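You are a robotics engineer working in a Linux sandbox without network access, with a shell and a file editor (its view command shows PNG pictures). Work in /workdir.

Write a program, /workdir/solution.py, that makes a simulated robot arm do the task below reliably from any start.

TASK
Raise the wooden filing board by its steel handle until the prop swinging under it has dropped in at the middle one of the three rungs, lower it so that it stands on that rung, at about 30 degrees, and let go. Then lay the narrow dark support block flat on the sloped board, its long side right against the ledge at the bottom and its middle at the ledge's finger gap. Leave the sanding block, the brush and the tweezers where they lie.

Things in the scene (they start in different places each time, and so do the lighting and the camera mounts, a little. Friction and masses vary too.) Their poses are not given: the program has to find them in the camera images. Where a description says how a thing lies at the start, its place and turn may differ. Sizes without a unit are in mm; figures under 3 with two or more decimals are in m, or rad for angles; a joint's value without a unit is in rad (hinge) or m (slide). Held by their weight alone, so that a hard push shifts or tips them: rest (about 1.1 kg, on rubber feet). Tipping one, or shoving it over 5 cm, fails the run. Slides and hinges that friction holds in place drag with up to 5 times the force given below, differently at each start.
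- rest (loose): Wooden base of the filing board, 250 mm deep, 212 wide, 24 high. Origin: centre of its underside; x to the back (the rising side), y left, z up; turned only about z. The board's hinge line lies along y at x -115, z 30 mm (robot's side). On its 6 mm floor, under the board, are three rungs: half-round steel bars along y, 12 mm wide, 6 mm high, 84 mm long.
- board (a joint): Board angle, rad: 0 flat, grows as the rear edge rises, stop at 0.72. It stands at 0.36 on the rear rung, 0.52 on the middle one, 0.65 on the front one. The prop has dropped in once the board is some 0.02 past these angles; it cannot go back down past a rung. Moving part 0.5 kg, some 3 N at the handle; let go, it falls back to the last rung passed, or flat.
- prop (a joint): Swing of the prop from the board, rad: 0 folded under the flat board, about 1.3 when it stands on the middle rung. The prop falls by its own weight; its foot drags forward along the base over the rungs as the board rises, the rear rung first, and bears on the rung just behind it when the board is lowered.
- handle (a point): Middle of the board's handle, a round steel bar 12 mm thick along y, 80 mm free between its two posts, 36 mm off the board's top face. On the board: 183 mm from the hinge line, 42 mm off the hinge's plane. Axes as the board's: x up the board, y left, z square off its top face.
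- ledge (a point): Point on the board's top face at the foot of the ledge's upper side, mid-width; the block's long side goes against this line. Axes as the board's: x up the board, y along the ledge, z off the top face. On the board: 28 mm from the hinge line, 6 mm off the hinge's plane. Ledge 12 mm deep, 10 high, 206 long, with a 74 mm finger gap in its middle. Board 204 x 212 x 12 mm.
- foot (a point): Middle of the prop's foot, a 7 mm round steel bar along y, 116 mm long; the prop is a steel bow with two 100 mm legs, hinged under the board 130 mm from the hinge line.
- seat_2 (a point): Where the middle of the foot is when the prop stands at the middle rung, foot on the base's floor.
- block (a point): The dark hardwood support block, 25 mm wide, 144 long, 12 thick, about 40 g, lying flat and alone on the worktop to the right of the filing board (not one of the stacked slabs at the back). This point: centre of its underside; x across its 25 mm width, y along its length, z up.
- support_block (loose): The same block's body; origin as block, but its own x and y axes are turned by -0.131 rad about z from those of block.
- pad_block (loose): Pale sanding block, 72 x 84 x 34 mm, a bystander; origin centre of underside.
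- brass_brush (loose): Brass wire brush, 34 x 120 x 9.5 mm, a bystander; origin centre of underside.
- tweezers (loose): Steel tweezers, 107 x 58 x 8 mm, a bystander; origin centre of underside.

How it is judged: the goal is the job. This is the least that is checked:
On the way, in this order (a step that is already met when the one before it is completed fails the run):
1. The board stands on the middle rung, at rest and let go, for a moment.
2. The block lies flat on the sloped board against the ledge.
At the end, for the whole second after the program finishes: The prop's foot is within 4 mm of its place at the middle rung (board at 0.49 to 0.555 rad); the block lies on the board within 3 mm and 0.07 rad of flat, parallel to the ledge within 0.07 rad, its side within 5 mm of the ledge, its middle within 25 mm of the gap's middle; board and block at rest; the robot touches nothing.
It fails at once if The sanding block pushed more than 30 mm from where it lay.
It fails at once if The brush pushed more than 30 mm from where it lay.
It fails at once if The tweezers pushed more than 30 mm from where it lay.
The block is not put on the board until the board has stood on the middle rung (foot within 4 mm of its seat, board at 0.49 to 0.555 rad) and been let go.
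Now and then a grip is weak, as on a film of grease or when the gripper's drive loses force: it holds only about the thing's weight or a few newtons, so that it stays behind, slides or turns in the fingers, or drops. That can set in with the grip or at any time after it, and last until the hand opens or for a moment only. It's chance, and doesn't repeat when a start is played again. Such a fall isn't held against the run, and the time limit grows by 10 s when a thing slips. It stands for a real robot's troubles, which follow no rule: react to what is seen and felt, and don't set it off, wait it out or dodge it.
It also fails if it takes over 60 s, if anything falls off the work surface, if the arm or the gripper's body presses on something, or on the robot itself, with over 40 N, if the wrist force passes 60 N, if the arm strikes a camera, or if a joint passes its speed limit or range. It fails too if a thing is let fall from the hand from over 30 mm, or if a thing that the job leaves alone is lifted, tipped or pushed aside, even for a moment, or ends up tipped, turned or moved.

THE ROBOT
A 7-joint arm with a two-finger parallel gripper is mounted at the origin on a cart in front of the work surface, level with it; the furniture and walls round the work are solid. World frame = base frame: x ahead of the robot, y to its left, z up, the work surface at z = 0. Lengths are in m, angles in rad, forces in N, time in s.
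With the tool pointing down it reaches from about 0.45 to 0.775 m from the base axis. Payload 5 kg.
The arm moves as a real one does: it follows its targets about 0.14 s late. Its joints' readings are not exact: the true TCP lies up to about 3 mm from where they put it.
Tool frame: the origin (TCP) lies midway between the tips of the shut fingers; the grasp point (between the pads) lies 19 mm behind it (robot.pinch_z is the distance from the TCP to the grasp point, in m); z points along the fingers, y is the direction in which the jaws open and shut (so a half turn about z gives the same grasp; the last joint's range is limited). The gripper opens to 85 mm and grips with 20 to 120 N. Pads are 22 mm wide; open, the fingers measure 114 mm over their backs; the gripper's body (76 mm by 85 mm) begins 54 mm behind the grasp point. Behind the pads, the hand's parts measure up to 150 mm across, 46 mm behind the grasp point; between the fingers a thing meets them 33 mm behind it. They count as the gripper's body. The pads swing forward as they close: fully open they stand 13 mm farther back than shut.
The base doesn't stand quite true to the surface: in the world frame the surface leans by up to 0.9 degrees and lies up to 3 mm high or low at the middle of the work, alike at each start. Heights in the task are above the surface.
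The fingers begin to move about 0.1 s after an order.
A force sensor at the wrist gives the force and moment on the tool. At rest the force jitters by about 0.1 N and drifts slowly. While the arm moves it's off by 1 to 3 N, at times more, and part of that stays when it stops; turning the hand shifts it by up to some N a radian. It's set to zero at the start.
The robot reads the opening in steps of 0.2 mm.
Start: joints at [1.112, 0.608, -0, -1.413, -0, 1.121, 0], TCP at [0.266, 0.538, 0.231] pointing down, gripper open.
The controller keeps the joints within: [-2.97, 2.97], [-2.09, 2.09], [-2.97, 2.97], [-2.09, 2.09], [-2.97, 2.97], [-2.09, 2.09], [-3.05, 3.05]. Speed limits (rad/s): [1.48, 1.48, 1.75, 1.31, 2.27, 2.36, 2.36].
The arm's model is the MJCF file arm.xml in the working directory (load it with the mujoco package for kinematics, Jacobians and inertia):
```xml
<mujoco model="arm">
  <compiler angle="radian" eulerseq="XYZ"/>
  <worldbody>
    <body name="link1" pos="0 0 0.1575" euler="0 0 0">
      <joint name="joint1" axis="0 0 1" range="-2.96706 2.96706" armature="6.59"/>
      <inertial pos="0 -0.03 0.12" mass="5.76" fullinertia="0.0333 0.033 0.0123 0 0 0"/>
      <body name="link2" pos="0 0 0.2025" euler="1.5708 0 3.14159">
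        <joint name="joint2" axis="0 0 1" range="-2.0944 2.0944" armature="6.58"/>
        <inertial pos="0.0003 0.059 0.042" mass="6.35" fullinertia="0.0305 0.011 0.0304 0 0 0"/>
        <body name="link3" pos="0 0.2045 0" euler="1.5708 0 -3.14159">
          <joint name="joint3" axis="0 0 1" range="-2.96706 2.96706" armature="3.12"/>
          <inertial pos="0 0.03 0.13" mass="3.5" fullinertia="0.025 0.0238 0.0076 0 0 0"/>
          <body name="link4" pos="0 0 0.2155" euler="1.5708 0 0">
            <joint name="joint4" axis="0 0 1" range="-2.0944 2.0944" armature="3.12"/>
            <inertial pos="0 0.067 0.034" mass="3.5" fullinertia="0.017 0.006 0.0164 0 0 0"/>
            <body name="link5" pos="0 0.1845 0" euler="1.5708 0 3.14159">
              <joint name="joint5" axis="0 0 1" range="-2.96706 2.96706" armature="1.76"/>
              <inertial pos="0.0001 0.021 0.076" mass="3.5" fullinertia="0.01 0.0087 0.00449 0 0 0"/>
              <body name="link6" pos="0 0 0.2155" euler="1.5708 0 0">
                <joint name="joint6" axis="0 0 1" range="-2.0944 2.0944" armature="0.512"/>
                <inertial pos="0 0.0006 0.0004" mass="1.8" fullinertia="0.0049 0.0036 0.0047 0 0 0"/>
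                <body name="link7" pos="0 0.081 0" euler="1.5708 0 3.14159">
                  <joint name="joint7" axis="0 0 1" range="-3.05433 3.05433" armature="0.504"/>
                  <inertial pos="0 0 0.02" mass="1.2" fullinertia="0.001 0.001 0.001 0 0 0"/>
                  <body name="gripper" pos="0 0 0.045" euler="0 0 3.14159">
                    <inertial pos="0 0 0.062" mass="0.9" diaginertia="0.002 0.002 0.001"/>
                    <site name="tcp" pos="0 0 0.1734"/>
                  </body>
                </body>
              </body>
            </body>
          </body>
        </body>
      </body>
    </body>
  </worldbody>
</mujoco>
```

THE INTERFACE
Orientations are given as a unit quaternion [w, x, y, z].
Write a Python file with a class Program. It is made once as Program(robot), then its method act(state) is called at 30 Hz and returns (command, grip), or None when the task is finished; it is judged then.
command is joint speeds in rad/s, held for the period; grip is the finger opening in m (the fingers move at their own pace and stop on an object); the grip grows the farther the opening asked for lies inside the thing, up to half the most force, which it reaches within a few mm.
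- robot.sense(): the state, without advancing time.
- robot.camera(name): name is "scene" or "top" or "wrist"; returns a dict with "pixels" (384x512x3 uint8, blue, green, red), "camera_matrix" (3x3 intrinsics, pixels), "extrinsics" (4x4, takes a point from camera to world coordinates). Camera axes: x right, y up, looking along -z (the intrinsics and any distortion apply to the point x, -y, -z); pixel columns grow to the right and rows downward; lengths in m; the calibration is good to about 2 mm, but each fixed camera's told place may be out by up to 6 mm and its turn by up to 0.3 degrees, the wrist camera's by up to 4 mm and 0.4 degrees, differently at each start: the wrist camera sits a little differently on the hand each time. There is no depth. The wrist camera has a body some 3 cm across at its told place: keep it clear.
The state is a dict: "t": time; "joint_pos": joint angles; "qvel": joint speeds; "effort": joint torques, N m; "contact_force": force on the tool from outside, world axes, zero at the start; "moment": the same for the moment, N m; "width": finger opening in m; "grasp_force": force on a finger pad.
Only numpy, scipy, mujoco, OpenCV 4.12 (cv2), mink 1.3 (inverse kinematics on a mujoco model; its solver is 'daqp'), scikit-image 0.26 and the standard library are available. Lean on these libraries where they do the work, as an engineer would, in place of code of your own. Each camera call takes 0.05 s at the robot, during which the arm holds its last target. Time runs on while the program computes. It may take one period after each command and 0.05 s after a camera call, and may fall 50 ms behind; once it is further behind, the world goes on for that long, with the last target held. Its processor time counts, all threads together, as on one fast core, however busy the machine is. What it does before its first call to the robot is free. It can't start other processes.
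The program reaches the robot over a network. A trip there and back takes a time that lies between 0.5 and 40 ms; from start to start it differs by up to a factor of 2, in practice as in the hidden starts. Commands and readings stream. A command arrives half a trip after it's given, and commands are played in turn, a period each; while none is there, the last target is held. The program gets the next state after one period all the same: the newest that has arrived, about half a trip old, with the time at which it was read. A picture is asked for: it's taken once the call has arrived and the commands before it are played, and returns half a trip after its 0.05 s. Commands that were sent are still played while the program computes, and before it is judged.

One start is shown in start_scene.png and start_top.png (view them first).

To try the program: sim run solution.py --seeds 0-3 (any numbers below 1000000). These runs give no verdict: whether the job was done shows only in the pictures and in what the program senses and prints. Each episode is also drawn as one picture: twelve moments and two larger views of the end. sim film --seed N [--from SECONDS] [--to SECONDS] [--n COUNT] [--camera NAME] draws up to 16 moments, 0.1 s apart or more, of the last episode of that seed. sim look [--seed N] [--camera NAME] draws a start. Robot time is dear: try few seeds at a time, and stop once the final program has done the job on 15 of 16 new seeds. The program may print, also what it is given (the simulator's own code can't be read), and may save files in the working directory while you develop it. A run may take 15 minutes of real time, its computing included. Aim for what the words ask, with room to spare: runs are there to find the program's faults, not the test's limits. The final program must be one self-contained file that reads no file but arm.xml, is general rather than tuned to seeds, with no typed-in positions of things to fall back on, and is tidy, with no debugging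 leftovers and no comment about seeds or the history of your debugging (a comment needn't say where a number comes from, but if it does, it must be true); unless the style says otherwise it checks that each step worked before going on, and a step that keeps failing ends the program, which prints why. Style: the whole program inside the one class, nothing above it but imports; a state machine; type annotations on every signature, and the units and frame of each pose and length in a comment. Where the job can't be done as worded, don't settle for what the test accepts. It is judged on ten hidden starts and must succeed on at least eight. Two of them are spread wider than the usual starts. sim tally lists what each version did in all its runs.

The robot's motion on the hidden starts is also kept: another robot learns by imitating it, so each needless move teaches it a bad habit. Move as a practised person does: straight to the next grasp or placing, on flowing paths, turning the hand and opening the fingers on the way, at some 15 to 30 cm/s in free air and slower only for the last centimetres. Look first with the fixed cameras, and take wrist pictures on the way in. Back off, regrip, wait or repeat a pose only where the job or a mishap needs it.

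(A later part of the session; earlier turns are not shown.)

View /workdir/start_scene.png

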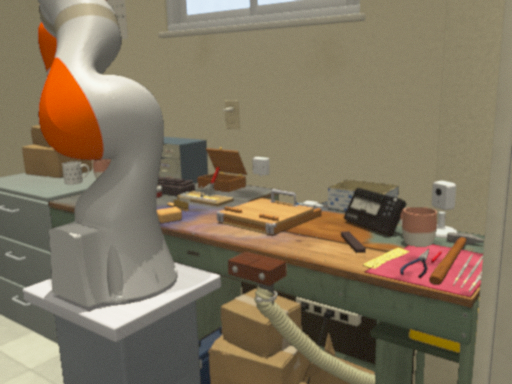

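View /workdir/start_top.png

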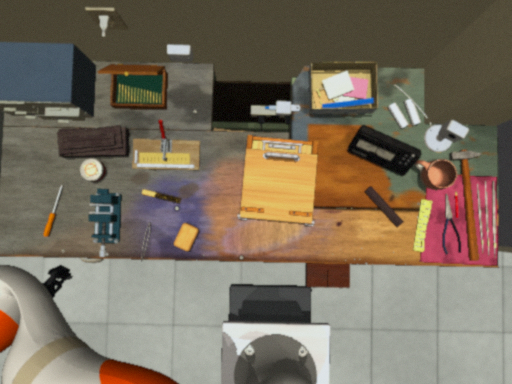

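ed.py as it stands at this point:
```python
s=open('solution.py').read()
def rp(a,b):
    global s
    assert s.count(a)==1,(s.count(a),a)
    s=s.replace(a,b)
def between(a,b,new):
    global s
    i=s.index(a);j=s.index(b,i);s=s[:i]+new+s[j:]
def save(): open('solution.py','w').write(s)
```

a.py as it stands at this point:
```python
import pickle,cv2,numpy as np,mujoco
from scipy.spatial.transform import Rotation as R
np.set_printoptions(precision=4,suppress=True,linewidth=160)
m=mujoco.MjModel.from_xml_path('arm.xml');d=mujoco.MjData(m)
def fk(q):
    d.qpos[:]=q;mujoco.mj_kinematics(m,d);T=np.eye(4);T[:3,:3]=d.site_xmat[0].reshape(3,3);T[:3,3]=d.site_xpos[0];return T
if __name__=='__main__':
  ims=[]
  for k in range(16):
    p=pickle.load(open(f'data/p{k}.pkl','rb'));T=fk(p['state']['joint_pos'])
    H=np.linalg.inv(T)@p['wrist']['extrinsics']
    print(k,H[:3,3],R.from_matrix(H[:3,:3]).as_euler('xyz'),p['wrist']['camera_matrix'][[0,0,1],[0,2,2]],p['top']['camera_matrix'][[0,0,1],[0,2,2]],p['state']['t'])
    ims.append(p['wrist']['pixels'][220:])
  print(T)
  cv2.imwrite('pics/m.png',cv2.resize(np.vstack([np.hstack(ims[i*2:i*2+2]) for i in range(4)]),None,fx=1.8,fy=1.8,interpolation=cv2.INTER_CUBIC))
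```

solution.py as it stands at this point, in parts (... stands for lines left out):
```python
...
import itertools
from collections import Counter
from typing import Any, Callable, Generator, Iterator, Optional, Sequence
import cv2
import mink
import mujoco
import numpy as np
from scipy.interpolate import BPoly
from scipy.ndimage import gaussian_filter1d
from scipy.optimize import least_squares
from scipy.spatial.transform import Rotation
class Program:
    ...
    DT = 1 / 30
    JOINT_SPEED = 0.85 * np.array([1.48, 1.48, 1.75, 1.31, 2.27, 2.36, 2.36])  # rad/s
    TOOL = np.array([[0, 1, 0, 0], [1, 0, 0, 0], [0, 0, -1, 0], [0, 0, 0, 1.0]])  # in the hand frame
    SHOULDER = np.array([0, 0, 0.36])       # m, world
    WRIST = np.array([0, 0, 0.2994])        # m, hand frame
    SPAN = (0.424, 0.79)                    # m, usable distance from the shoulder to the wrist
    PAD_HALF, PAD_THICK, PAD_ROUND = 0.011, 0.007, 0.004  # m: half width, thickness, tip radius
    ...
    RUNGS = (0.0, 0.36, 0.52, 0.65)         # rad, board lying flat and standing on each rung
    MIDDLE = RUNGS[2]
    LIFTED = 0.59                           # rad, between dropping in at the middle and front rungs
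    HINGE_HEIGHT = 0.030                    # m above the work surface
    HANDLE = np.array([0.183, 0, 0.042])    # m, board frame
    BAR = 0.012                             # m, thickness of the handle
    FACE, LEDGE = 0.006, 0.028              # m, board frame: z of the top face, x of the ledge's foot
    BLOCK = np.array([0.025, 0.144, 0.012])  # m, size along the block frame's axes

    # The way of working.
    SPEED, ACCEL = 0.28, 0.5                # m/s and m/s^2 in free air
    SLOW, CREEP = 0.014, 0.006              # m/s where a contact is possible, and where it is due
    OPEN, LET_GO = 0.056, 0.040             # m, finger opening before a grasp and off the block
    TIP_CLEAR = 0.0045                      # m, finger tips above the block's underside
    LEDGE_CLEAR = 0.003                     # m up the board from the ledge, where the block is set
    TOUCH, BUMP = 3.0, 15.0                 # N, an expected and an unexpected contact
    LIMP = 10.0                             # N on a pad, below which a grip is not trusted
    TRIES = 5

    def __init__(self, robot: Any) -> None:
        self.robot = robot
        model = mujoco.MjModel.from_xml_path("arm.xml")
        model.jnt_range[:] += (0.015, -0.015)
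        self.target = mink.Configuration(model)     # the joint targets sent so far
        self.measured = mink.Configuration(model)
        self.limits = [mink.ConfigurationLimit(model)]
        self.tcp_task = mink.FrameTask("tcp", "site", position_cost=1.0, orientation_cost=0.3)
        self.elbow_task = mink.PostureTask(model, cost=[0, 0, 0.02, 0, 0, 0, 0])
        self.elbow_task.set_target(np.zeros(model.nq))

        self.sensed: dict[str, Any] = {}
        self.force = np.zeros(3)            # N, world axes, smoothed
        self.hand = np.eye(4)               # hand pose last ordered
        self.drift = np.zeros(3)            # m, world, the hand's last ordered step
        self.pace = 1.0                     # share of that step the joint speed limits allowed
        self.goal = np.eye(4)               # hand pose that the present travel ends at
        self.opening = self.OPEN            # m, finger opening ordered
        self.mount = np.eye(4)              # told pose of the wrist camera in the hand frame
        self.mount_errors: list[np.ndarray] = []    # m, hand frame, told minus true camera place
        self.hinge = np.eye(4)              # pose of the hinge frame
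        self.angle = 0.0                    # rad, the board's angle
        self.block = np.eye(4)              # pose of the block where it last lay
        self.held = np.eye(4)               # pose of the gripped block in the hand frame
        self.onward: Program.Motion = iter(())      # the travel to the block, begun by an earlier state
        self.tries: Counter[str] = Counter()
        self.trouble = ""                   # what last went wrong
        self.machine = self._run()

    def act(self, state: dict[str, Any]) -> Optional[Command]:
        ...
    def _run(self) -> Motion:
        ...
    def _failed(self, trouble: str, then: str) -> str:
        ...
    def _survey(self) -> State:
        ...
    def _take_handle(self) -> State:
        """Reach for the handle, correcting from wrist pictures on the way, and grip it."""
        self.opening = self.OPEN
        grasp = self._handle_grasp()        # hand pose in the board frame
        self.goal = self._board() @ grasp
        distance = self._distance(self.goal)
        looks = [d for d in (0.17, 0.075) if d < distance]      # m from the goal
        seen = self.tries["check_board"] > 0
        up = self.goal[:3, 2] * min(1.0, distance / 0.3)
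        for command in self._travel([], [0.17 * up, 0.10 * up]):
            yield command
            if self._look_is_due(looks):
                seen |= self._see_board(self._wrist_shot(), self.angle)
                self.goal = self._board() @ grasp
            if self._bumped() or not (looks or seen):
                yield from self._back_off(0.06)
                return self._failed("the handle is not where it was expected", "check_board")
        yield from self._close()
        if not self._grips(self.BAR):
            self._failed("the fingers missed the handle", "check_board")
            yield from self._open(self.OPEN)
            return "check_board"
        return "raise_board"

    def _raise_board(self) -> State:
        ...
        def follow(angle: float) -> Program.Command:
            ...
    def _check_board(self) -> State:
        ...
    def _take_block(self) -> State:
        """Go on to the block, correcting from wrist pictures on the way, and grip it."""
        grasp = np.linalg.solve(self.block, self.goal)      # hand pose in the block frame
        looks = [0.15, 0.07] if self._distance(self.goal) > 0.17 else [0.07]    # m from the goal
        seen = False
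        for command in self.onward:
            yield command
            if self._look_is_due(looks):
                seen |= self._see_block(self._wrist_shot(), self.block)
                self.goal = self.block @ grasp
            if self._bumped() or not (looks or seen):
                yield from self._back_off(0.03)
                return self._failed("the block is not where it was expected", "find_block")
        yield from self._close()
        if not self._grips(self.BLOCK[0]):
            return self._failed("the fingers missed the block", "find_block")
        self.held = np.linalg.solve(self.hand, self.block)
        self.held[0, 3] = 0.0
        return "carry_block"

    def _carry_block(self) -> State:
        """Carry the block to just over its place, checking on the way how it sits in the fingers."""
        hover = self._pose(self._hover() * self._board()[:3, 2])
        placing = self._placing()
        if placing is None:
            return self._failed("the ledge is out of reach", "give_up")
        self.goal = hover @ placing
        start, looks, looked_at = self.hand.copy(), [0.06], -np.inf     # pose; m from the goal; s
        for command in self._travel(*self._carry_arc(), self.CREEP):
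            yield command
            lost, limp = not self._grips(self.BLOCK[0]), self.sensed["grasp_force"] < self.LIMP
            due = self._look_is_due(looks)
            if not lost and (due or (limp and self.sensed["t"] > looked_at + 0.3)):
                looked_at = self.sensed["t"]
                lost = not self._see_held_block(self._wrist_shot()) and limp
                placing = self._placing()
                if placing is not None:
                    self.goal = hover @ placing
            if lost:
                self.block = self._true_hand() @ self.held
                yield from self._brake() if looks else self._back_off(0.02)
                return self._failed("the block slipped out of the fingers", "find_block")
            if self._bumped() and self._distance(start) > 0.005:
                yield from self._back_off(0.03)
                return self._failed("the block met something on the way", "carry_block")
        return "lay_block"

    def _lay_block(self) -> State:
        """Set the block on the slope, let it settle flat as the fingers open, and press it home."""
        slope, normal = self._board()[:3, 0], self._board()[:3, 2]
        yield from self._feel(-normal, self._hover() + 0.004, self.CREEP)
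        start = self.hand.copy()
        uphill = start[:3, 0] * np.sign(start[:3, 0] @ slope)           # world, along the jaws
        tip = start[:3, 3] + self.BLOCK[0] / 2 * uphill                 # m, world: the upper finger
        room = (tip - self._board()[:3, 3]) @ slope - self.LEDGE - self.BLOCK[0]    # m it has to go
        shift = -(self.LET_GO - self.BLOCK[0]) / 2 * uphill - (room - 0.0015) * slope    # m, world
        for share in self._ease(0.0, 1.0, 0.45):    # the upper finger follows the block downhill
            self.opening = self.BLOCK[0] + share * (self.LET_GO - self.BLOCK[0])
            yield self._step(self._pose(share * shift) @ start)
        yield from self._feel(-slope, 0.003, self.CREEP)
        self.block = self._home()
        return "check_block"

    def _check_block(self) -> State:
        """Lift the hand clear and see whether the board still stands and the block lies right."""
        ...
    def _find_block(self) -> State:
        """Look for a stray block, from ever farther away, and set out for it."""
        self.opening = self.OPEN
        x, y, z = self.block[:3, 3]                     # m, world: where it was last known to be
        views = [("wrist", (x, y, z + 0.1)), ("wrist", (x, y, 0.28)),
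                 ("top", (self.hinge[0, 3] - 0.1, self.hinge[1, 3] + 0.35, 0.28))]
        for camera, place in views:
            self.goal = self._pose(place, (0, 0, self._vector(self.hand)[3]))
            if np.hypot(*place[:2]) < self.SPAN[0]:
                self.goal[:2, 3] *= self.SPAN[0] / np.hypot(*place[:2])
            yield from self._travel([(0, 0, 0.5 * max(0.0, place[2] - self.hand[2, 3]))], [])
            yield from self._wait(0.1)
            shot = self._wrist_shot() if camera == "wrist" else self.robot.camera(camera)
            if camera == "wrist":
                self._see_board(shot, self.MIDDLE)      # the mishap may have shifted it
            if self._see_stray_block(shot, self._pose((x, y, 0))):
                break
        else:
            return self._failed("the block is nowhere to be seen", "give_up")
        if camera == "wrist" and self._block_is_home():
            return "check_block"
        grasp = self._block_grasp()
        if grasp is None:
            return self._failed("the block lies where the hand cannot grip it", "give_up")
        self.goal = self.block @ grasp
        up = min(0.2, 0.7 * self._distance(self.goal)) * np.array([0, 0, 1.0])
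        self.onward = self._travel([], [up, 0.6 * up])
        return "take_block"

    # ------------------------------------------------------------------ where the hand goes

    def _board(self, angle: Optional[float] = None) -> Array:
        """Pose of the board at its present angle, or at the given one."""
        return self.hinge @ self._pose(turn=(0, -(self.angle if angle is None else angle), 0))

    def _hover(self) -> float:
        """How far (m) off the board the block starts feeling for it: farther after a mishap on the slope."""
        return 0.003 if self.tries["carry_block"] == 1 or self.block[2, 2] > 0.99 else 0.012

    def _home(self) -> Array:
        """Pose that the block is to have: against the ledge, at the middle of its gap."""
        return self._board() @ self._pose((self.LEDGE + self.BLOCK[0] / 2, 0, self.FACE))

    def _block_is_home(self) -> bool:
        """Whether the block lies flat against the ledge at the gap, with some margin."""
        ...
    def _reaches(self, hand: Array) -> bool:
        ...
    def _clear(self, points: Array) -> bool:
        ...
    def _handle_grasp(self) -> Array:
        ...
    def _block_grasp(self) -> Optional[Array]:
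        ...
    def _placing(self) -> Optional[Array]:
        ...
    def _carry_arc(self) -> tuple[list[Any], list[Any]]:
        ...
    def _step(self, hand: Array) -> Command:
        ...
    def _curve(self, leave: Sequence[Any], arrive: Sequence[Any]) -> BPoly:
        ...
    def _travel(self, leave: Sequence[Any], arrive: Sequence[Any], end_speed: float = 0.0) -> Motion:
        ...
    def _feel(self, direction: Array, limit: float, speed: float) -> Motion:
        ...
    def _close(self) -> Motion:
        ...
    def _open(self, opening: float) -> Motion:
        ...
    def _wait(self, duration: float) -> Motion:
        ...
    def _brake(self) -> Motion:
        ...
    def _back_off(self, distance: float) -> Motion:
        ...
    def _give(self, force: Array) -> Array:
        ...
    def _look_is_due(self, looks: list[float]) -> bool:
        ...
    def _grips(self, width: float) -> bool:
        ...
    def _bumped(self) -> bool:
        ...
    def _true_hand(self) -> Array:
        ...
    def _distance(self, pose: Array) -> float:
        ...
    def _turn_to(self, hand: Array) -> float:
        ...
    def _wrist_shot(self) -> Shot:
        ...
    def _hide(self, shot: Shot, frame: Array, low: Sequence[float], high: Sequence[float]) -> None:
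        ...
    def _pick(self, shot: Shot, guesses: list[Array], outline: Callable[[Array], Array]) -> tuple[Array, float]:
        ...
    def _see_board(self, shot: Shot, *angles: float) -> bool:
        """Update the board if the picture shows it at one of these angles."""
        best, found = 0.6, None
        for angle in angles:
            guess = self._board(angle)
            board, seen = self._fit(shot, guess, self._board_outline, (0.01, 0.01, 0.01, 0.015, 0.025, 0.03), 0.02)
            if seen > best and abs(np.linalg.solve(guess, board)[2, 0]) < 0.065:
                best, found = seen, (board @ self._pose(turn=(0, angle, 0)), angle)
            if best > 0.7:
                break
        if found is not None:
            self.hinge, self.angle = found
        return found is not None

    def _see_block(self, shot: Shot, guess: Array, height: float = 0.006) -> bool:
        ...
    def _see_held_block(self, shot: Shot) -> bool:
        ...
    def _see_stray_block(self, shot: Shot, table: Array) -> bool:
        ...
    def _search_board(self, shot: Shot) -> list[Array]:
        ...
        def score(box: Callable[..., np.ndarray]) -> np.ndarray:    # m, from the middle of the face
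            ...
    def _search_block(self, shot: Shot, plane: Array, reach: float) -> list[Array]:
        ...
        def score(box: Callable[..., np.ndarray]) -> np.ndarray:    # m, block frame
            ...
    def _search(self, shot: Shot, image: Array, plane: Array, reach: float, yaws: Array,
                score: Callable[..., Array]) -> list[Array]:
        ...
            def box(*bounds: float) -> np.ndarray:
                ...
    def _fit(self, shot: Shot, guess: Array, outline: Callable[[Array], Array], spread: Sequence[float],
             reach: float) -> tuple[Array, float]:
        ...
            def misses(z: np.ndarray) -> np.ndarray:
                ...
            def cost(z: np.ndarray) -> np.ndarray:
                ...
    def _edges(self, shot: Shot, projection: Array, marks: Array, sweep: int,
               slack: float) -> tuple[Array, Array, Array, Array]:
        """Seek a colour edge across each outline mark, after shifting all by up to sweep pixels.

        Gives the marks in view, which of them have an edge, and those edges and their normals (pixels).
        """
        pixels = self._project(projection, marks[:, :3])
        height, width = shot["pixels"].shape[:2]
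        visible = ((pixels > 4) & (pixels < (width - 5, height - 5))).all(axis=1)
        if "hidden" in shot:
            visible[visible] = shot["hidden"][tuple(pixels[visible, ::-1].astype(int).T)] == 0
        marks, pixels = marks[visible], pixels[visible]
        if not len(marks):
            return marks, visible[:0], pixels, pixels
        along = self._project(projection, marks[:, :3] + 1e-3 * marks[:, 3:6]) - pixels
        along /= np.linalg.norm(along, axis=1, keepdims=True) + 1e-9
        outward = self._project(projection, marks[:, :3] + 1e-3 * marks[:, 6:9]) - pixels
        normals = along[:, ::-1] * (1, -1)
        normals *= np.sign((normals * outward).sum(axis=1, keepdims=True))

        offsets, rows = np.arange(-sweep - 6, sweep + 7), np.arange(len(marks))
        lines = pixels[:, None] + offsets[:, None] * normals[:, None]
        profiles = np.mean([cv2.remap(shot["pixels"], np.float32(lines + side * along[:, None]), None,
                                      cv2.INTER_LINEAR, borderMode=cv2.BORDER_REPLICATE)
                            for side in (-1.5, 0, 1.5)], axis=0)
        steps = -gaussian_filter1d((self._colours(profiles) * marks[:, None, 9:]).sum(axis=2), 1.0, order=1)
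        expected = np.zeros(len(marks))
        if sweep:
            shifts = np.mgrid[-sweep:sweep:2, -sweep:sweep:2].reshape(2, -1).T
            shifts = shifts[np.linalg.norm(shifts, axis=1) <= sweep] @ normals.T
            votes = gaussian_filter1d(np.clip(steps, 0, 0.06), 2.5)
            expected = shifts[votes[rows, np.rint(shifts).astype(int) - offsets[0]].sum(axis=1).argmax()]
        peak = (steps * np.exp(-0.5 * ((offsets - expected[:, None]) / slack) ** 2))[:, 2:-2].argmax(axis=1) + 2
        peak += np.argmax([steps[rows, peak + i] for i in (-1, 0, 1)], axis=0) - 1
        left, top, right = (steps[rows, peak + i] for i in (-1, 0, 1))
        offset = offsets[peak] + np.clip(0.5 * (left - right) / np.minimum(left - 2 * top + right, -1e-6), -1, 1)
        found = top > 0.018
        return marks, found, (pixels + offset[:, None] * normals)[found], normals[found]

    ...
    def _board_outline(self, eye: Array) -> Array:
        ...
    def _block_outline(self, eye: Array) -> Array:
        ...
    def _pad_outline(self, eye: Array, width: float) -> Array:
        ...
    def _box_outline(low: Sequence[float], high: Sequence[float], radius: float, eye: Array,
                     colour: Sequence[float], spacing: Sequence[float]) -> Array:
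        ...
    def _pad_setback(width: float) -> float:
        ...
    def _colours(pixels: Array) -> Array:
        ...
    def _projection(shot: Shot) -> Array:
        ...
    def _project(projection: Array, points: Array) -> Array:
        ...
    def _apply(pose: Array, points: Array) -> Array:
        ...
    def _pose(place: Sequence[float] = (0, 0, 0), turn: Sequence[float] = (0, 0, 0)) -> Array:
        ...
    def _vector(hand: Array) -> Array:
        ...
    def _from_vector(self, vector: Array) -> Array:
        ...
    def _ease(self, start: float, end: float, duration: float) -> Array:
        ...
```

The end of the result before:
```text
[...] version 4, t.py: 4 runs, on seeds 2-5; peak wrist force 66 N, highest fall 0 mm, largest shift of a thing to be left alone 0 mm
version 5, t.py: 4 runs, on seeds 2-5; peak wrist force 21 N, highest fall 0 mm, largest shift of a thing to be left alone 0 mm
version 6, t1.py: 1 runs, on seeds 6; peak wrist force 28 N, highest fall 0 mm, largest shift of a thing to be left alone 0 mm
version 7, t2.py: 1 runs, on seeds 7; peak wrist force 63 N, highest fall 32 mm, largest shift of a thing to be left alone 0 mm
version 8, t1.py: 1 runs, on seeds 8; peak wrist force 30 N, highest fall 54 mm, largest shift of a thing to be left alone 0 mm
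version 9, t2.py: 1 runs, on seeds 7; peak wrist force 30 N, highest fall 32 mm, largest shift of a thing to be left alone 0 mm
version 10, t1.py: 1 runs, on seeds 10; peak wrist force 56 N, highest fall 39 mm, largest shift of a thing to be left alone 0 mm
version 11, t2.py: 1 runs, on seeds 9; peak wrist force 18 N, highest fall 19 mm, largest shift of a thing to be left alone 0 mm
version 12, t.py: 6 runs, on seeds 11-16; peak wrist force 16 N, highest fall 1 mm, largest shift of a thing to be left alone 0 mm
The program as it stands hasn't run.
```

```bash
cd /workdir; python3 - <<'E'
from ed import *
rp("top > 0.018","top > 0.01")
rp("< 1.2\n","< 1.5\n")
rp("best, found = 0.6, None","best, found = 0.52, None")
between("        distance = self._distance(self.goal)\n        looks = [d for","        yield from self._close()",'''        looks = [0.08, 0.05]                # m from the goal; the second only if the first shows nothing
        seen = self.tries["check_board"] > 0
        up = self.goal[:3, 2] * min(1.0, self._distance(self.goal) / 0.3)
        for command in self._travel([], [0.17 * up, 0.10 * up]):
            yield command
            if self._look_is_due(looks) and self._see_board(self._wrist_shot(), self.angle):
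                self.goal, looks, seen = self._board() @ grasp, [], True
            if self._bumped() or not (looks or seen):
                yield from self._back_off(0.04)
                return self._failed("the handle is not where it was expected", "check_board")
''')
between("        looks = [0.15, 0.07] if","                yield from self._back_off(0.03)\n                return self._failed(\"the block is not where",'''        looks, seen = [0.07, 0.04], False   # m from the goal; the second only if the first shows nothing
        for command in self.onward:
            yield command
            if self._look_is_due(looks) and self._see_block(self._wrist_shot(), self.block):
                self.goal, looks, seen = self.block @ grasp, [], True
            if self._bumped() or not (looks or seen):
''')
rp("correcting from wrist pictures on the way, and grip it.\"\"\"\n        self.opening","correcting from a wrist picture on the way, and grip it.\"\"\"\n        self.opening")
rp("correcting from wrist pictures on the way","correcting from a wrist picture on the way")
between("    def _hover(self)","    def _home(self)","")
s_=open('solution.py').read()
rp("self._pose(self._hover() * ","self._pose(self.hover * ")
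rp("self._hover() + 0.004","self.hover + 0.004")
rp("    TOUCH, BUMP =","    HOVER, WARY_HOVER = 0.003, 0.012        # m off the board where feeling for it begins; after a mishap there\n    TOUCH, BUMP =")
rp("        self.onward: Program","        self.hover = self.HOVER             # m\n        self.onward: Program")
rp("""                yield from self._back_off(0.03)
                return self._failed("the block met""","""                yield from self._back_off(0.05)
                self._see_board(self._wrist_shot(), self.MIDDLE)    # the knock may have shifted it
                self.hover = self.WARY_HOVER
                return self._failed("the block met""")
rp("""            return "check_block"
        grasp = self._block_grasp()""","""            return "check_block"
        if self.block[2, 3] > self.HINGE_HEIGHT:        # it lies on the board
            self.hover = self.WARY_HOVER
        grasp = self._block_grasp()""")
save()
E
sed -n 1,420p solution.py; awk 'length>120' solution.py
```

```bash
cd /workdir; cat solution.py dbg.py > t.py; sim run t.py --seeds 15; sim run t.py --seeds 17-19
```

```text
"""Stand the filing board on its middle rung, then lay the support block against its ledge."""
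import itertools
from collections import Counter
from typing import Any, Callable, Generator, Iterator, Optional, Sequence

import cv2
import mink
import mujoco
import numpy as np
from scipy.interpolate import BPoly
from scipy.ndimage import gaussian_filter1d
from scipy.optimize import least_squares
from scipy.spatial.transform import Rotation


class Program:
    """A state machine: each state is a generator that yields commands and returns the next state.

    Lengths are in m, angles in rad, forces in N and times in s. A pose is a 4x4 matrix that
    takes points from the named frame to the world (base) frame, unless its comment says otherwise.
    Frames:
      hand   origin at the TCP; x along the jaws, y to the camera's side, z back towards the wrist
      board  origin in the middle of the hinge line; x up the board, y left, z off its top face
      hinge  the board frame as it is when the board lies flat
      block  origin in the middle of its underside; x across, y along, z up
    """

    Array = np.ndarray
    Shot = dict[str, Any]                   # a picture with its calibration
    Command = tuple[np.ndarray, float]      # joint speeds (rad/s), finger opening (m)
    Motion = Iterator[Command]
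    State = Generator[Command, None, str]

    # The robot.
    DT = 1 / 30
    JOINT_SPEED = 0.85 * np.array([1.48, 1.48, 1.75, 1.31, 2.27, 2.36, 2.36])  # rad/s
    TOOL = np.array([[0, 1, 0, 0], [1, 0, 0, 0], [0, 0, -1, 0], [0, 0, 0, 1.0]])  # in the hand frame
    SHOULDER = np.array([0, 0, 0.36])       # m, world
    WRIST = np.array([0, 0, 0.2994])        # m, hand frame
    SPAN = (0.424, 0.79)                    # m, usable distance from the shoulder to the wrist
    PAD_HALF, PAD_THICK, PAD_ROUND = 0.011, 0.007, 0.004  # m: half width, thickness, tip radius

    # The things.
    RUNGS = (0.0, 0.36, 0.52, 0.65)         # rad, board lying flat and standing on each rung
    MIDDLE = RUNGS[2]
    LIFTED = 0.59                           # rad, between dropping in at the middle and front rungs
    HINGE_HEIGHT = 0.030                    # m above the work surface
    HANDLE = np.array([0.183, 0, 0.042])    # m, board frame
    BAR = 0.012                             # m, thickness of the handle
    FACE, LEDGE = 0.006, 0.028              # m, board frame: z of the top face, x of the ledge's foot
    BLOCK = np.array([0.025, 0.144, 0.012])  # m, size along the block frame's axes

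    # The way of working.
    SPEED, ACCEL = 0.28, 0.5                # m/s and m/s^2 in free air
    SLOW, CREEP = 0.014, 0.006              # m/s where a contact is possible, and where it is due
    OPEN, LET_GO = 0.056, 0.040             # m, finger opening before a grasp and off the block
    TIP_CLEAR = 0.0045                      # m, finger tips above the block's underside
    LEDGE_CLEAR = 0.003                     # m up the board from the ledge, where the block is set
    HOVER, WARY_HOVER = 0.003, 0.012        # m off the board where feeling for it begins; after a mishap there
    TOUCH, BUMP = 3.0, 15.0                 # N, an expected and an unexpected contact
    LIMP = 10.0                             # N on a pad, below which a grip is not trusted
    TRIES = 5

    def __init__(self, robot: Any) -> None:
        self.robot = robot
        model = mujoco.MjModel.from_xml_path("arm.xml")
        model.jnt_range[:] += (0.015, -0.015)
        self.target = mink.Configuration(model)     # the joint targets sent so far
        self.measured = mink.Configuration(model)
        self.limits = [mink.ConfigurationLimit(model)]
        self.tcp_task = mink.FrameTask("tcp", "site", position_cost=1.0, orientation_cost=0.3)
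        self.elbow_task = mink.PostureTask(model, cost=[0, 0, 0.02, 0, 0, 0, 0])
        self.elbow_task.set_target(np.zeros(model.nq))

        self.sensed: dict[str, Any] = {}
        self.force = np.zeros(3)            # N, world axes, smoothed
        self.hand = np.eye(4)               # hand pose last ordered
        self.drift = np.zeros(3)            # m, world, the hand's last ordered step
        self.pace = 1.0                     # share of that step the joint speed limits allowed
        self.goal = np.eye(4)               # hand pose that the present travel ends at
        self.opening = self.OPEN            # m, finger opening ordered
        self.mount = np.eye(4)              # told pose of the wrist camera in the hand frame
        self.mount_errors: list[np.ndarray] = []    # m, hand frame, told minus true camera place
        self.hinge = np.eye(4)              # pose of the hinge frame
        self.angle = 0.0                    # rad, the board's angle
        self.block = np.eye(4)              # pose of the block where it last lay
        self.held = np.eye(4)               # pose of the gripped block in the hand frame
        self.hover = self.HOVER             # m
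        self.onward: Program.Motion = iter(())      # the travel to the block, begun by an earlier state
        self.tries: Counter[str] = Counter()
        self.trouble = ""                   # what last went wrong
        self.machine = self._run()

    def act(self, state: dict[str, Any]) -> Optional[Command]:
        """Advance the state machine by one period."""
        self.sensed = state
        self.force += 0.6 * (np.asarray(state["contact_force"]) - self.force)
        return next(self.machine, None)

    # ------------------------------------------------------------------ states

    def _run(self) -> Motion:
        """Go from state to state until the job is done or one step has failed too often."""
        states = {
            "survey": self._survey, "take_handle": self._take_handle, "raise_board": self._raise_board,
            "check_board": self._check_board, "take_block": self._take_block,
            "carry_block": self._carry_block, "lay_block": self._lay_block,
            "check_block": self._check_block, "find_block": self._find_block,
        }
        name = "survey"
        while name in states:
            self.tries[name] += 1
            if self.tries[name] > self.TRIES:
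                self.trouble = f"step {name} keeps failing ({self.trouble})"
                break
            name = yield from states[name]()
        if name == "done":
            print("Done: the board stands on the middle rung and the block lies against the ledge.")
        else:
            print(f"Giving up: {self.trouble}.")
        yield from self._wait(0.2)

    def _failed(self, trouble: str, then: str) -> str:
        """Note what went wrong and name the state that deals with it."""
        self.trouble = trouble
        print(f"{self.sensed['t']:.1f} s: {trouble}")
        return then

    def _survey(self) -> State:
        """Find the board and the block with the top camera."""
        self.target.update(np.array(self.sensed["joint_pos"]))
        self.hand = self._true_hand()
        self.mount = np.linalg.solve(self.hand, self.robot.camera("wrist")["extrinsics"])
        top = self.robot.camera("top")
        self.hinge, board_seen = self._pick(top, self._search_board(top), self._board_outline)
        right = self._pose((self.hinge[0, 3] + 0.05, self.hinge[1, 3] - 0.33, 0))
        self.block, block_seen = self._pick(top, self._search_block(top, right, 0.25), self._block_outline)
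        if min(board_seen, block_seen) < 0.6:
            yield from self._wait(0.1)
            return self._failed("the top camera does not show both board and block", "survey")
        return "take_handle"

    def _take_handle(self) -> State:
        """Reach for the handle, correcting from a wrist picture on the way, and grip it."""
        self.opening = self.OPEN
        grasp = self._handle_grasp()        # hand pose in the board frame
        self.goal = self._board() @ grasp
        looks = [0.08, 0.05]                # m from the goal; the second only if the first shows nothing
        seen = self.tries["check_board"] > 0
        up = self.goal[:3, 2] * min(1.0, self._distance(self.goal) / 0.3)
        for command in self._travel([], [0.17 * up, 0.10 * up]):
            yield command
            if self._look_is_due(looks) and self._see_board(self._wrist_shot(), self.angle):
                self.goal, looks, seen = self._board() @ grasp, [], True
            if self._bumped() or not (looks or seen):
                yield from self._back_off(0.04)
                return self._failed("the handle is not where it was expected", "check_board")
        yield from self._close()
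        if not self._grips(self.BAR):
            self._failed("the fingers missed the handle", "check_board")
            yield from self._open(self.OPEN)
            return "check_board"
        return "raise_board"

    def _raise_board(self) -> State:
        """Swing the board up past the middle rung, lower it until the prop bears, and let go."""
        grasp = np.linalg.solve(self._board(), self.hand)   # hand pose in the board frame
        unloaded = self.force.copy()

        def follow(angle: float) -> Program.Command:
            """Keep to the board's arc, yielding to any pull along the board."""
            self.angle = angle
            grasp[0, 3] += self._give(self.force - unloaded) @ self._board()[:3, 0]
            return self._step(self._board() @ grasp)

        for angle in self._ease(self.angle, self.LIFTED, 0.5 + 1.3 * (self.LIFTED - self.angle)):
            yield follow(angle)
            if not self._grips(self.BAR):
                break
        # If the handle has slid in the fingers, the prop bears early, or only at the rear rung.
        hanging = self.force.copy()         # N, world; follows the sensor's slow errors
        while self._grips(self.BAR) and self.angle > self.RUNGS[1] - 0.03:
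            hanging += 0.15 * (self.force - hanging)
            if self.angle < self.LIFTED - 0.015 and (self.force - hanging) @ self._board()[:3, 2] > self.TOUCH:
                break
            speed = self.CREEP if -0.03 < self.angle - self.MIDDLE < 0.002 else self.SLOW
            yield follow(self.angle - speed * self.DT / np.linalg.norm(self.HANDLE))
        if not self._grips(self.BAR):
            self._failed("the handle slipped out of the fingers", "check_board")
        self.hand = self._pose(0.001 * self._board()[:3, 2]) @ self._true_hand()
        yield from self._open(self.OPEN)
        return "check_board"

    def _check_board(self) -> State:
        """See which rung the board stands on; the hand is already on its way to the block."""
        self.opening = self.OPEN
        grasp = self._block_grasp()
        if grasp is None:
            return self._failed("the block is out of reach", "give_up")
        self.goal = self.block @ grasp
        start, up = self.hand.copy(), self.goal[:3, 2]
        self.onward = self._travel([0.07 * start[:3, 2], (0, 0, 0.11)], [0.18 * up, 0.11 * up])
        for command in self.onward:
            yield command
            if self._distance(start) > 0.055:
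                break
        shot = self._wrist_shot()
        below_hand = [a for a in self.RUNGS if self._apply(self._board(a), self.HANDLE)[2] < shot["hand"][2, 3]]
        if not self._see_board(shot, *sorted(below_hand, key=lambda a: abs(a - self.angle))):
            yield from self._brake()
            return self._failed("the wrist camera does not show the board", "check_board")
        if self.angle == self.MIDDLE:
            return "take_block"
        yield from self._brake()
        if self.angle > self.MIDDLE:
            return self._failed("the board stands on the front rung and cannot go back", "give_up")
        return self._failed(f"the board stands at only {self.angle:.2f} rad", "take_handle")

    def _take_block(self) -> State:
        """Go on to the block, correcting from a wrist picture on the way, and grip it."""
        grasp = np.linalg.solve(self.block, self.goal)      # hand pose in the block frame
        looks, seen = [0.07, 0.04], False   # m from the goal; the second only if the first shows nothing
        for command in self.onward:
            yield command
            if self._look_is_due(looks) and self._see_block(self._wrist_shot(), self.block):
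                self.goal, looks, seen = self.block @ grasp, [], True
            if self._bumped() or not (looks or seen):
                yield from self._back_off(0.03)
                return self._failed("the block is not where it was expected", "find_block")
        yield from self._close()
        if not self._grips(self.BLOCK[0]):
            return self._failed("the fingers missed the block", "find_block")
        self.held = np.linalg.solve(self.hand, self.block)
        self.held[0, 3] = 0.0
        return "carry_block"

    def _carry_block(self) -> State:
        """Carry the block to just over its place, checking on the way how it sits in the fingers."""
        hover = self._pose(self.hover * self._board()[:3, 2])
        placing = self._placing()
        if placing is None:
            return self._failed("the ledge is out of reach", "give_up")
        self.goal = hover @ placing
        start, looks, looked_at = self.hand.copy(), [0.06], -np.inf     # pose; m from the goal; s
        for command in self._travel(*self._carry_arc(), self.CREEP):
            yield command
            lost, limp = not self._grips(self.BLOCK[0]), self.sensed["grasp_force"] < self.LIMP
            due = self._look_is_due(looks)
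            if not lost and (due or (limp and self.sensed["t"] > looked_at + 0.3)):
                looked_at = self.sensed["t"]
                lost = not self._see_held_block(self._wrist_shot()) and limp
                placing = self._placing()
                if placing is not None:
                    self.goal = hover @ placing
            if lost:
                self.block = self._true_hand() @ self.held
                yield from self._brake() if looks else self._back_off(0.02)
                return self._failed("the block slipped out of the fingers", "find_block")
            if self._bumped() and self._distance(start) > 0.005:
                yield from self._back_off(0.05)
                self._see_board(self._wrist_shot(), self.MIDDLE)    # the knock may have shifted it
                self.hover = self.WARY_HOVER
                return self._failed("the block met something on the way", "carry_block")
        return "lay_block"

    def _lay_block(self) -> State:
        """Set the block on the slope, let it settle flat as the fingers open, and press it home."""
        slope, normal = self._board()[:3, 0], self._board()[:3, 2]
        yield from self._feel(-normal, self.hover + 0.004, self.CREEP)
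        start = self.hand.copy()
        uphill = start[:3, 0] * np.sign(start[:3, 0] @ slope)           # world, along the jaws
        tip = start[:3, 3] + self.BLOCK[0] / 2 * uphill                 # m, world: the upper finger
        room = (tip - self._board()[:3, 3]) @ slope - self.LEDGE - self.BLOCK[0]    # m it has to go
        shift = -(self.LET_GO - self.BLOCK[0]) / 2 * uphill - (room - 0.0015) * slope    # m, world
        for share in self._ease(0.0, 1.0, 0.45):    # the upper finger follows the block downhill
            self.opening = self.BLOCK[0] + share * (self.LET_GO - self.BLOCK[0])
            yield self._step(self._pose(share * shift) @ start)
        yield from self._feel(-slope, 0.003, self.CREEP)
        self.block = self._home()
        return "check_block"

    def _check_block(self) -> State:
        """Lift the hand clear and see whether the board still stands and the block lies right."""
        self.goal = self._pose((0, 0, 0.11)) @ self.hand
        for command in self._travel([], []):
            yield command
            if self._distance(self.goal) < 0.095:
                self.opening = self.OPEN
        yield from self._wait(0.1)
        shot = self._wrist_shot()
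        beside = dict(shot, hidden=shot["hidden"].copy())
        self._hide(beside, self._home(), self.BLOCK * (-0.6, -0.52, 0), self.BLOCK * (0.6, 0.52, 1))
        if not self._see_board(beside, self.MIDDLE):
            return self._failed("the board is not seen on the middle rung", "check_block")
        if self._see_block(shot, self._home(), height=0.0003) and self._block_is_home():
            return "done"
        return self._failed("the block does not lie against the ledge", "find_block")

    def _find_block(self) -> State:
        """Look for a stray block, from ever farther away, and set out for it."""
        self.opening = self.OPEN
        x, y, z = self.block[:3, 3]                     # m, world: where it was last known to be
        views = [("wrist", (x, y, z + 0.1)), ("wrist", (x, y, 0.28)),
                 ("top", (self.hinge[0, 3] - 0.1, self.hinge[1, 3] + 0.35, 0.28))]
        for camera, place in views:
            self.goal = self._pose(place, (0, 0, self._vector(self.hand)[3]))
            if np.hypot(*place[:2]) < self.SPAN[0]:
                self.goal[:2, 3] *= self.SPAN[0] / np.hypot(*place[:2])
            yield from self._travel([(0, 0, 0.5 * max(0.0, place[2] - self.hand[2, 3]))], [])
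            yield from self._wait(0.1)
            shot = self._wrist_shot() if camera == "wrist" else self.robot.camera(camera)
            if camera == "wrist":
                self._see_board(shot, self.MIDDLE)      # the mishap may have shifted it
            if self._see_stray_block(shot, self._pose((x, y, 0))):
                break
        else:
            return self._failed("the block is nowhere to be seen", "give_up")
        if camera == "wrist" and self._block_is_home():
            return "check_block"
        if self.block[2, 3] > self.HINGE_HEIGHT:        # it lies on the board
            self.hover = self.WARY_HOVER
        grasp = self._block_grasp()
        if grasp is None:
            return self._failed("the block lies where the hand cannot grip it", "give_up")
        self.goal = self.block @ grasp
        up = min(0.2, 0.7 * self._distance(self.goal)) * np.array([0, 0, 1.0])
        self.onward = self._travel([], [up, 0.6 * up])
        return "take_block"

    # ------------------------------------------------------------------ where the hand goes

    def _board(self, angle: Optional[float] = None) -> Array:
        """Pose of the board at its present angle, or at the given one."""
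        return self.hinge @ self._pose(turn=(0, -(self.angle if angle is None else angle), 0))

    def _home(self) -> Array:
        """Pose that the block is to have: against the ledge, at the middle of its gap."""
        return self._board() @ self._pose((self.LEDGE + self.BLOCK[0] / 2, 0, self.FACE))

    def _block_is_home(self) -> bool:
        """Whether the block lies flat against the ledge at the gap, with some margin."""
        block = np.linalg.solve(self._home(), self.block)       # its pose relative to that place
        x, y, z = block[:3, 3]
        skew, tilt = abs(block[0, 1]), abs(block[2, 1])
        return abs(x) < 0.0035 and abs(y) < 0.02 and abs(z) < 0.005 and max(skew, tilt) < 0.05

    def _reaches(self, hand: Array) -> bool:
        """Whether the elbow and the last joint allow this hand pose."""
        wrist = self._apply(hand, self.WRIST)
        twist = self._vector(hand)[3] + np.pi / 2 - np.arctan2(wrist[1], wrist[0])
        return self.SPAN[0] < np.linalg.norm(wrist - self.SHOULDER) < self.SPAN[1] and abs(twist) < 2.75

    def _clear(self, points: Array) -> bool:
        """Whether these points (m, world) all keep out of the raised board."""
        solids = np.array([     # m, board frame, with a margin: the board on its base, ledges, handle
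            [(-0.03, -0.116, -0.2), (0.24, 0.116, self.FACE)], [(0.012, 0.031, 0), (0.032, 0.108, 0.019)],
            [(0.012, -0.108, 0), (0.032, -0.031, 0.019)], [(0.165, -0.065, 0), (0.2, 0.065, 0.055)]])
        points = self._apply(np.linalg.inv(self._board(self.MIDDLE)), points.reshape(-1, 1, 3))
        return not ((points > solids[:, 0]) & (points < solids[:, 1])).all(axis=2).any()

    def _handle_grasp(self) -> Array:
        """Hand pose in the board frame, leaning so that the whole swing is within reach."""
        for lean in (0.25, 0.15, 0.35, 0.05, 0.45):
            grasp = self._pose(self.HANDLE, (0, lean, 0)) @ self._pose((0, 0, -self.robot.pinch_z))
            if all(self._reaches(self._board(angle) @ grasp) for angle in (0.0, self.LIFTED)):
                break
        return grasp

    def _block_grasp(self) -> Optional[Array]:
        """Hand pose in the block frame: as upright and central as the reach and the board allow."""
        pad = np.linspace(self.BLOCK[0] / 2, self.OPEN / 2 + self.PAD_THICK, 5)     # m, swept in closing
        rows = [(x, self.PAD_HALF, z) for x in pad for z in (0.002, 0.012)]
        rows += [(pad[-1] + 0.01, 0.014, 0.02), (0.072, 0.02, 0.06), (0.045, 0.04, 0.07)]
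        parts = np.array(       # m, hand frame: corners of pads, fingers, knuckles and body; the camera
            [(i * x, j * y, z) for x, y, z in rows for i in (-1, 1) for j in (-1, 0, 1)]
            + [self.mount[:3, 3] - (0, 0, 0.03)])
        offers = itertools.product(np.linspace(-0.9, 0.9, 19), np.linspace(-0.06, 0.06, 13))
        for lean, along in sorted(offers, key=lambda o: abs(o[0]) + 20 * abs(o[1])):
            height = self.TIP_CLEAR + 0.8 * self.PAD_HALF * abs(np.sin(lean))
            grasps = [self._pose((0, along, height), (lean, 0, 0)) @ self._pose(turn=(0, 0, flip))
                      for flip in (0, np.pi)]
            for grasp in sorted(grasps, key=lambda g: self._turn_to(self.block @ g)):
                if self._reaches(self.block @ grasp) and self._clear(self._apply(self.block @ grasp, parts)):
                    return grasp
        return None

    def _placing(self) -> Optional[Array]:
        """Hand pose at which the held block meets the board just above the ledge.

        So near the base the elbow seldom lets the hand stand square to the slope. The block is
        then set on its upper edge, as flat as the reach allows, and settles as the fingers open.
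        """
        half = self.BLOCK[0] / 2
        tips = np.array([(i * (half + self.PAD_THICK), j * self.PAD_HALF, 0) for i in (-1, 1) for j in (-1, 1)])
        edge = self._board() @ self._pose((self.LEDGE + self.LEDGE_CLEAR + 2 * half, 0, self.FACE))
        options = []
        for flip in (0, np.pi):
            flat = self._pose((-half, 0, 0), (0, 0, flip)) @ np.linalg.inv(self.held)   # hand, from that edge
            flat[1, 3] = np.clip(flat[1, 3], -0.01, 0.01)       # keeps the fingers in the gap
            for tilt in np.arange(0, 0.7, 0.02):
                hand = self._pose(turn=(0, tilt, 0)) @ flat
                hand[2, 3] -= min(0.0, self._apply(hand, tips)[:, 2].min())
                if self._reaches(edge @ hand):
                    options.append((tilt + 0.2 * self._turn_to(edge @ hand), edge @ hand))
                    break
        return min(options, key=lambda o: o[0])[1] if options else None

    def _carry_arc(self) -> tuple[list[Any], list[Any]]:
        """Control offsets (m, world) of the lowest arc to self.goal on which the block clears the board."""
        underside = self._apply(self.held, np.array([   # m, hand frame, with a margin all round
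            (x, y, -0.014) for x in (-0.018, 0.018) for y in np.linspace(-0.08, 0.08, 9)]))
        for repeats, lift in ((1, 0.05), (1, 0.08), (1, 0.1), (1, 0.12), (2, 0.1), (2, 0.13), (3, 0.14), (3, 0.18)):
            leave, arrive = [(0, 0, lift)] * repeats, [(0, 0, max(0.05, 0.7 * lift)), (0, 0, 0.05)]
            tracks = np.array([self._apply(self._from_vector(vector), underside)
                               for vector in self._curve(leave, arrive)(np.linspace(0, 1, 24))])
            aside = [np.linalg.norm((tracks - end)[..., :2], axis=2).max(axis=1) for end in tracks[[0, -1]]]
            if self._clear(tracks[np.minimum(*aside) > 0.01]):  # the ends are in contact anyway
                break
        return leave, arrive
```

```text
seed 15: ran (17.3 s)
  peaks (forces smoothed over 0.04 s; joint_speed as a share of its limit): {'wrist_N': 16.61, 'joint_speed': 0.77}
  printed:
    Done: the board stands on the middle rung and the block lies against the ledge.
    block on board [40.584, -0.84, 6.185, -0.003, 0.0, 0.007] {'survey': 1, 'take_handle': 1, 'raise_board': 1, 'check_board': 1, 'take_block': 1, 'carry_block': 1, 'lay_block': 1, 'check_block': 1}
    peaks {'_take_handle': 11, '_raise_board': 13, '_check_board': 2, '_take_block': 19, '_carry_block': 14, '_lay_block': 21, '_check_block': 4, '_wait': 2, 'end': 2} minq [('board', 0.48), ('block', 0.97)]
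    log 431_122
seed 15 drawn, picture: /workdir/pics/film_41_15.png
1 run
seed 17: ran (16.3 s)
  peaks (forces smoothed over 0.04 s; joint_speed as a share of its limit): {'wrist_N': 12.42, 'joint_speed': 0.65}
  printed:
    Done: the board stands on the middle rung and the block lies against the ledge.
    block on board [40.783, 1.492, 6.09, 0.002, -0.0, -0.005] {'survey': 1, 'take_handle': 1, 'raise_board': 1, 'check_board': 1, 'take_block': 1, 'carry_block': 1, 'lay_block': 1, 'check_block': 1}
    peaks {'_take_handle': 7, '_raise_board': 13, '_check_board': 4, '_take_block': 12, '_carry_block': 10, '_lay_block': 16, '_check_block': 3, '_wait': 1, 'end': 0} minq [('board', 0.87), ('block', 1.0)]
    log 420_043
seed 18: ran (16.57 s)
  peaks (forces smoothed over 0.04 s; joint_speed as a share of its limit): {'wrist_N': 14.93, 'joint_speed': 0.66}
  printed:
    Done: the board stands on the middle rung and the block lies against the ledge.
    block on board [40.384, 1.219, 6.045, 0.001, -0.0, -0.004] {'survey': 1, 'take_handle': 1, 'raise_board': 1, 'check_board': 1, 'take_block': 1, 'carry_block': 1, 'lay_block': 1, 'check_block': 1}
    peaks {'_take_handle': 10, '_raise_board': 14, '_check_board': 3, '_take_block': 20, '_carry_block': 15, '_lay_block': 12, '_check_block': 7, '_wait': 1, 'end': 0} minq [('board', 0.76), ('block', 1.0)]
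    log 451_100
seed 19: ran (16.21 s)
  peaks (forces smoothed over 0.04 s; joint_speed as a share of its limit): {'wrist_N': 18.27, 'joint_speed': 0.63}
  printed:
    Done: the board stands on the middle rung and the block lies against the ledge.
    block on board [40.556, 1.61, 6.009, 0.002, 0.0, -0.003] {'survey': 1, 'take_handle': 1, 'raise_board': 1, 'check_board': 1, 'take_block': 1, 'carry_block': 1, 'lay_block': 1, 'check_block': 1}
    peaks {'_take_handle': 21, '_raise_board': 13, '_check_board': 3, '_take_block': 27, '_carry_block': 18, '_lay_block': 17, '_check_block': 8, '_wait': 1, 'end': 0} minq [('board', 0.21), ('block', 0.98)]
    log 429_115
seed 17 drawn, picture: /workdir/pics/film_44_17.png
seed 18 drawn, picture: /workdir/pics/film_44_18.png
seed 19 drawn, picture: /workdir/pics/film_44_19.png
3 run
```

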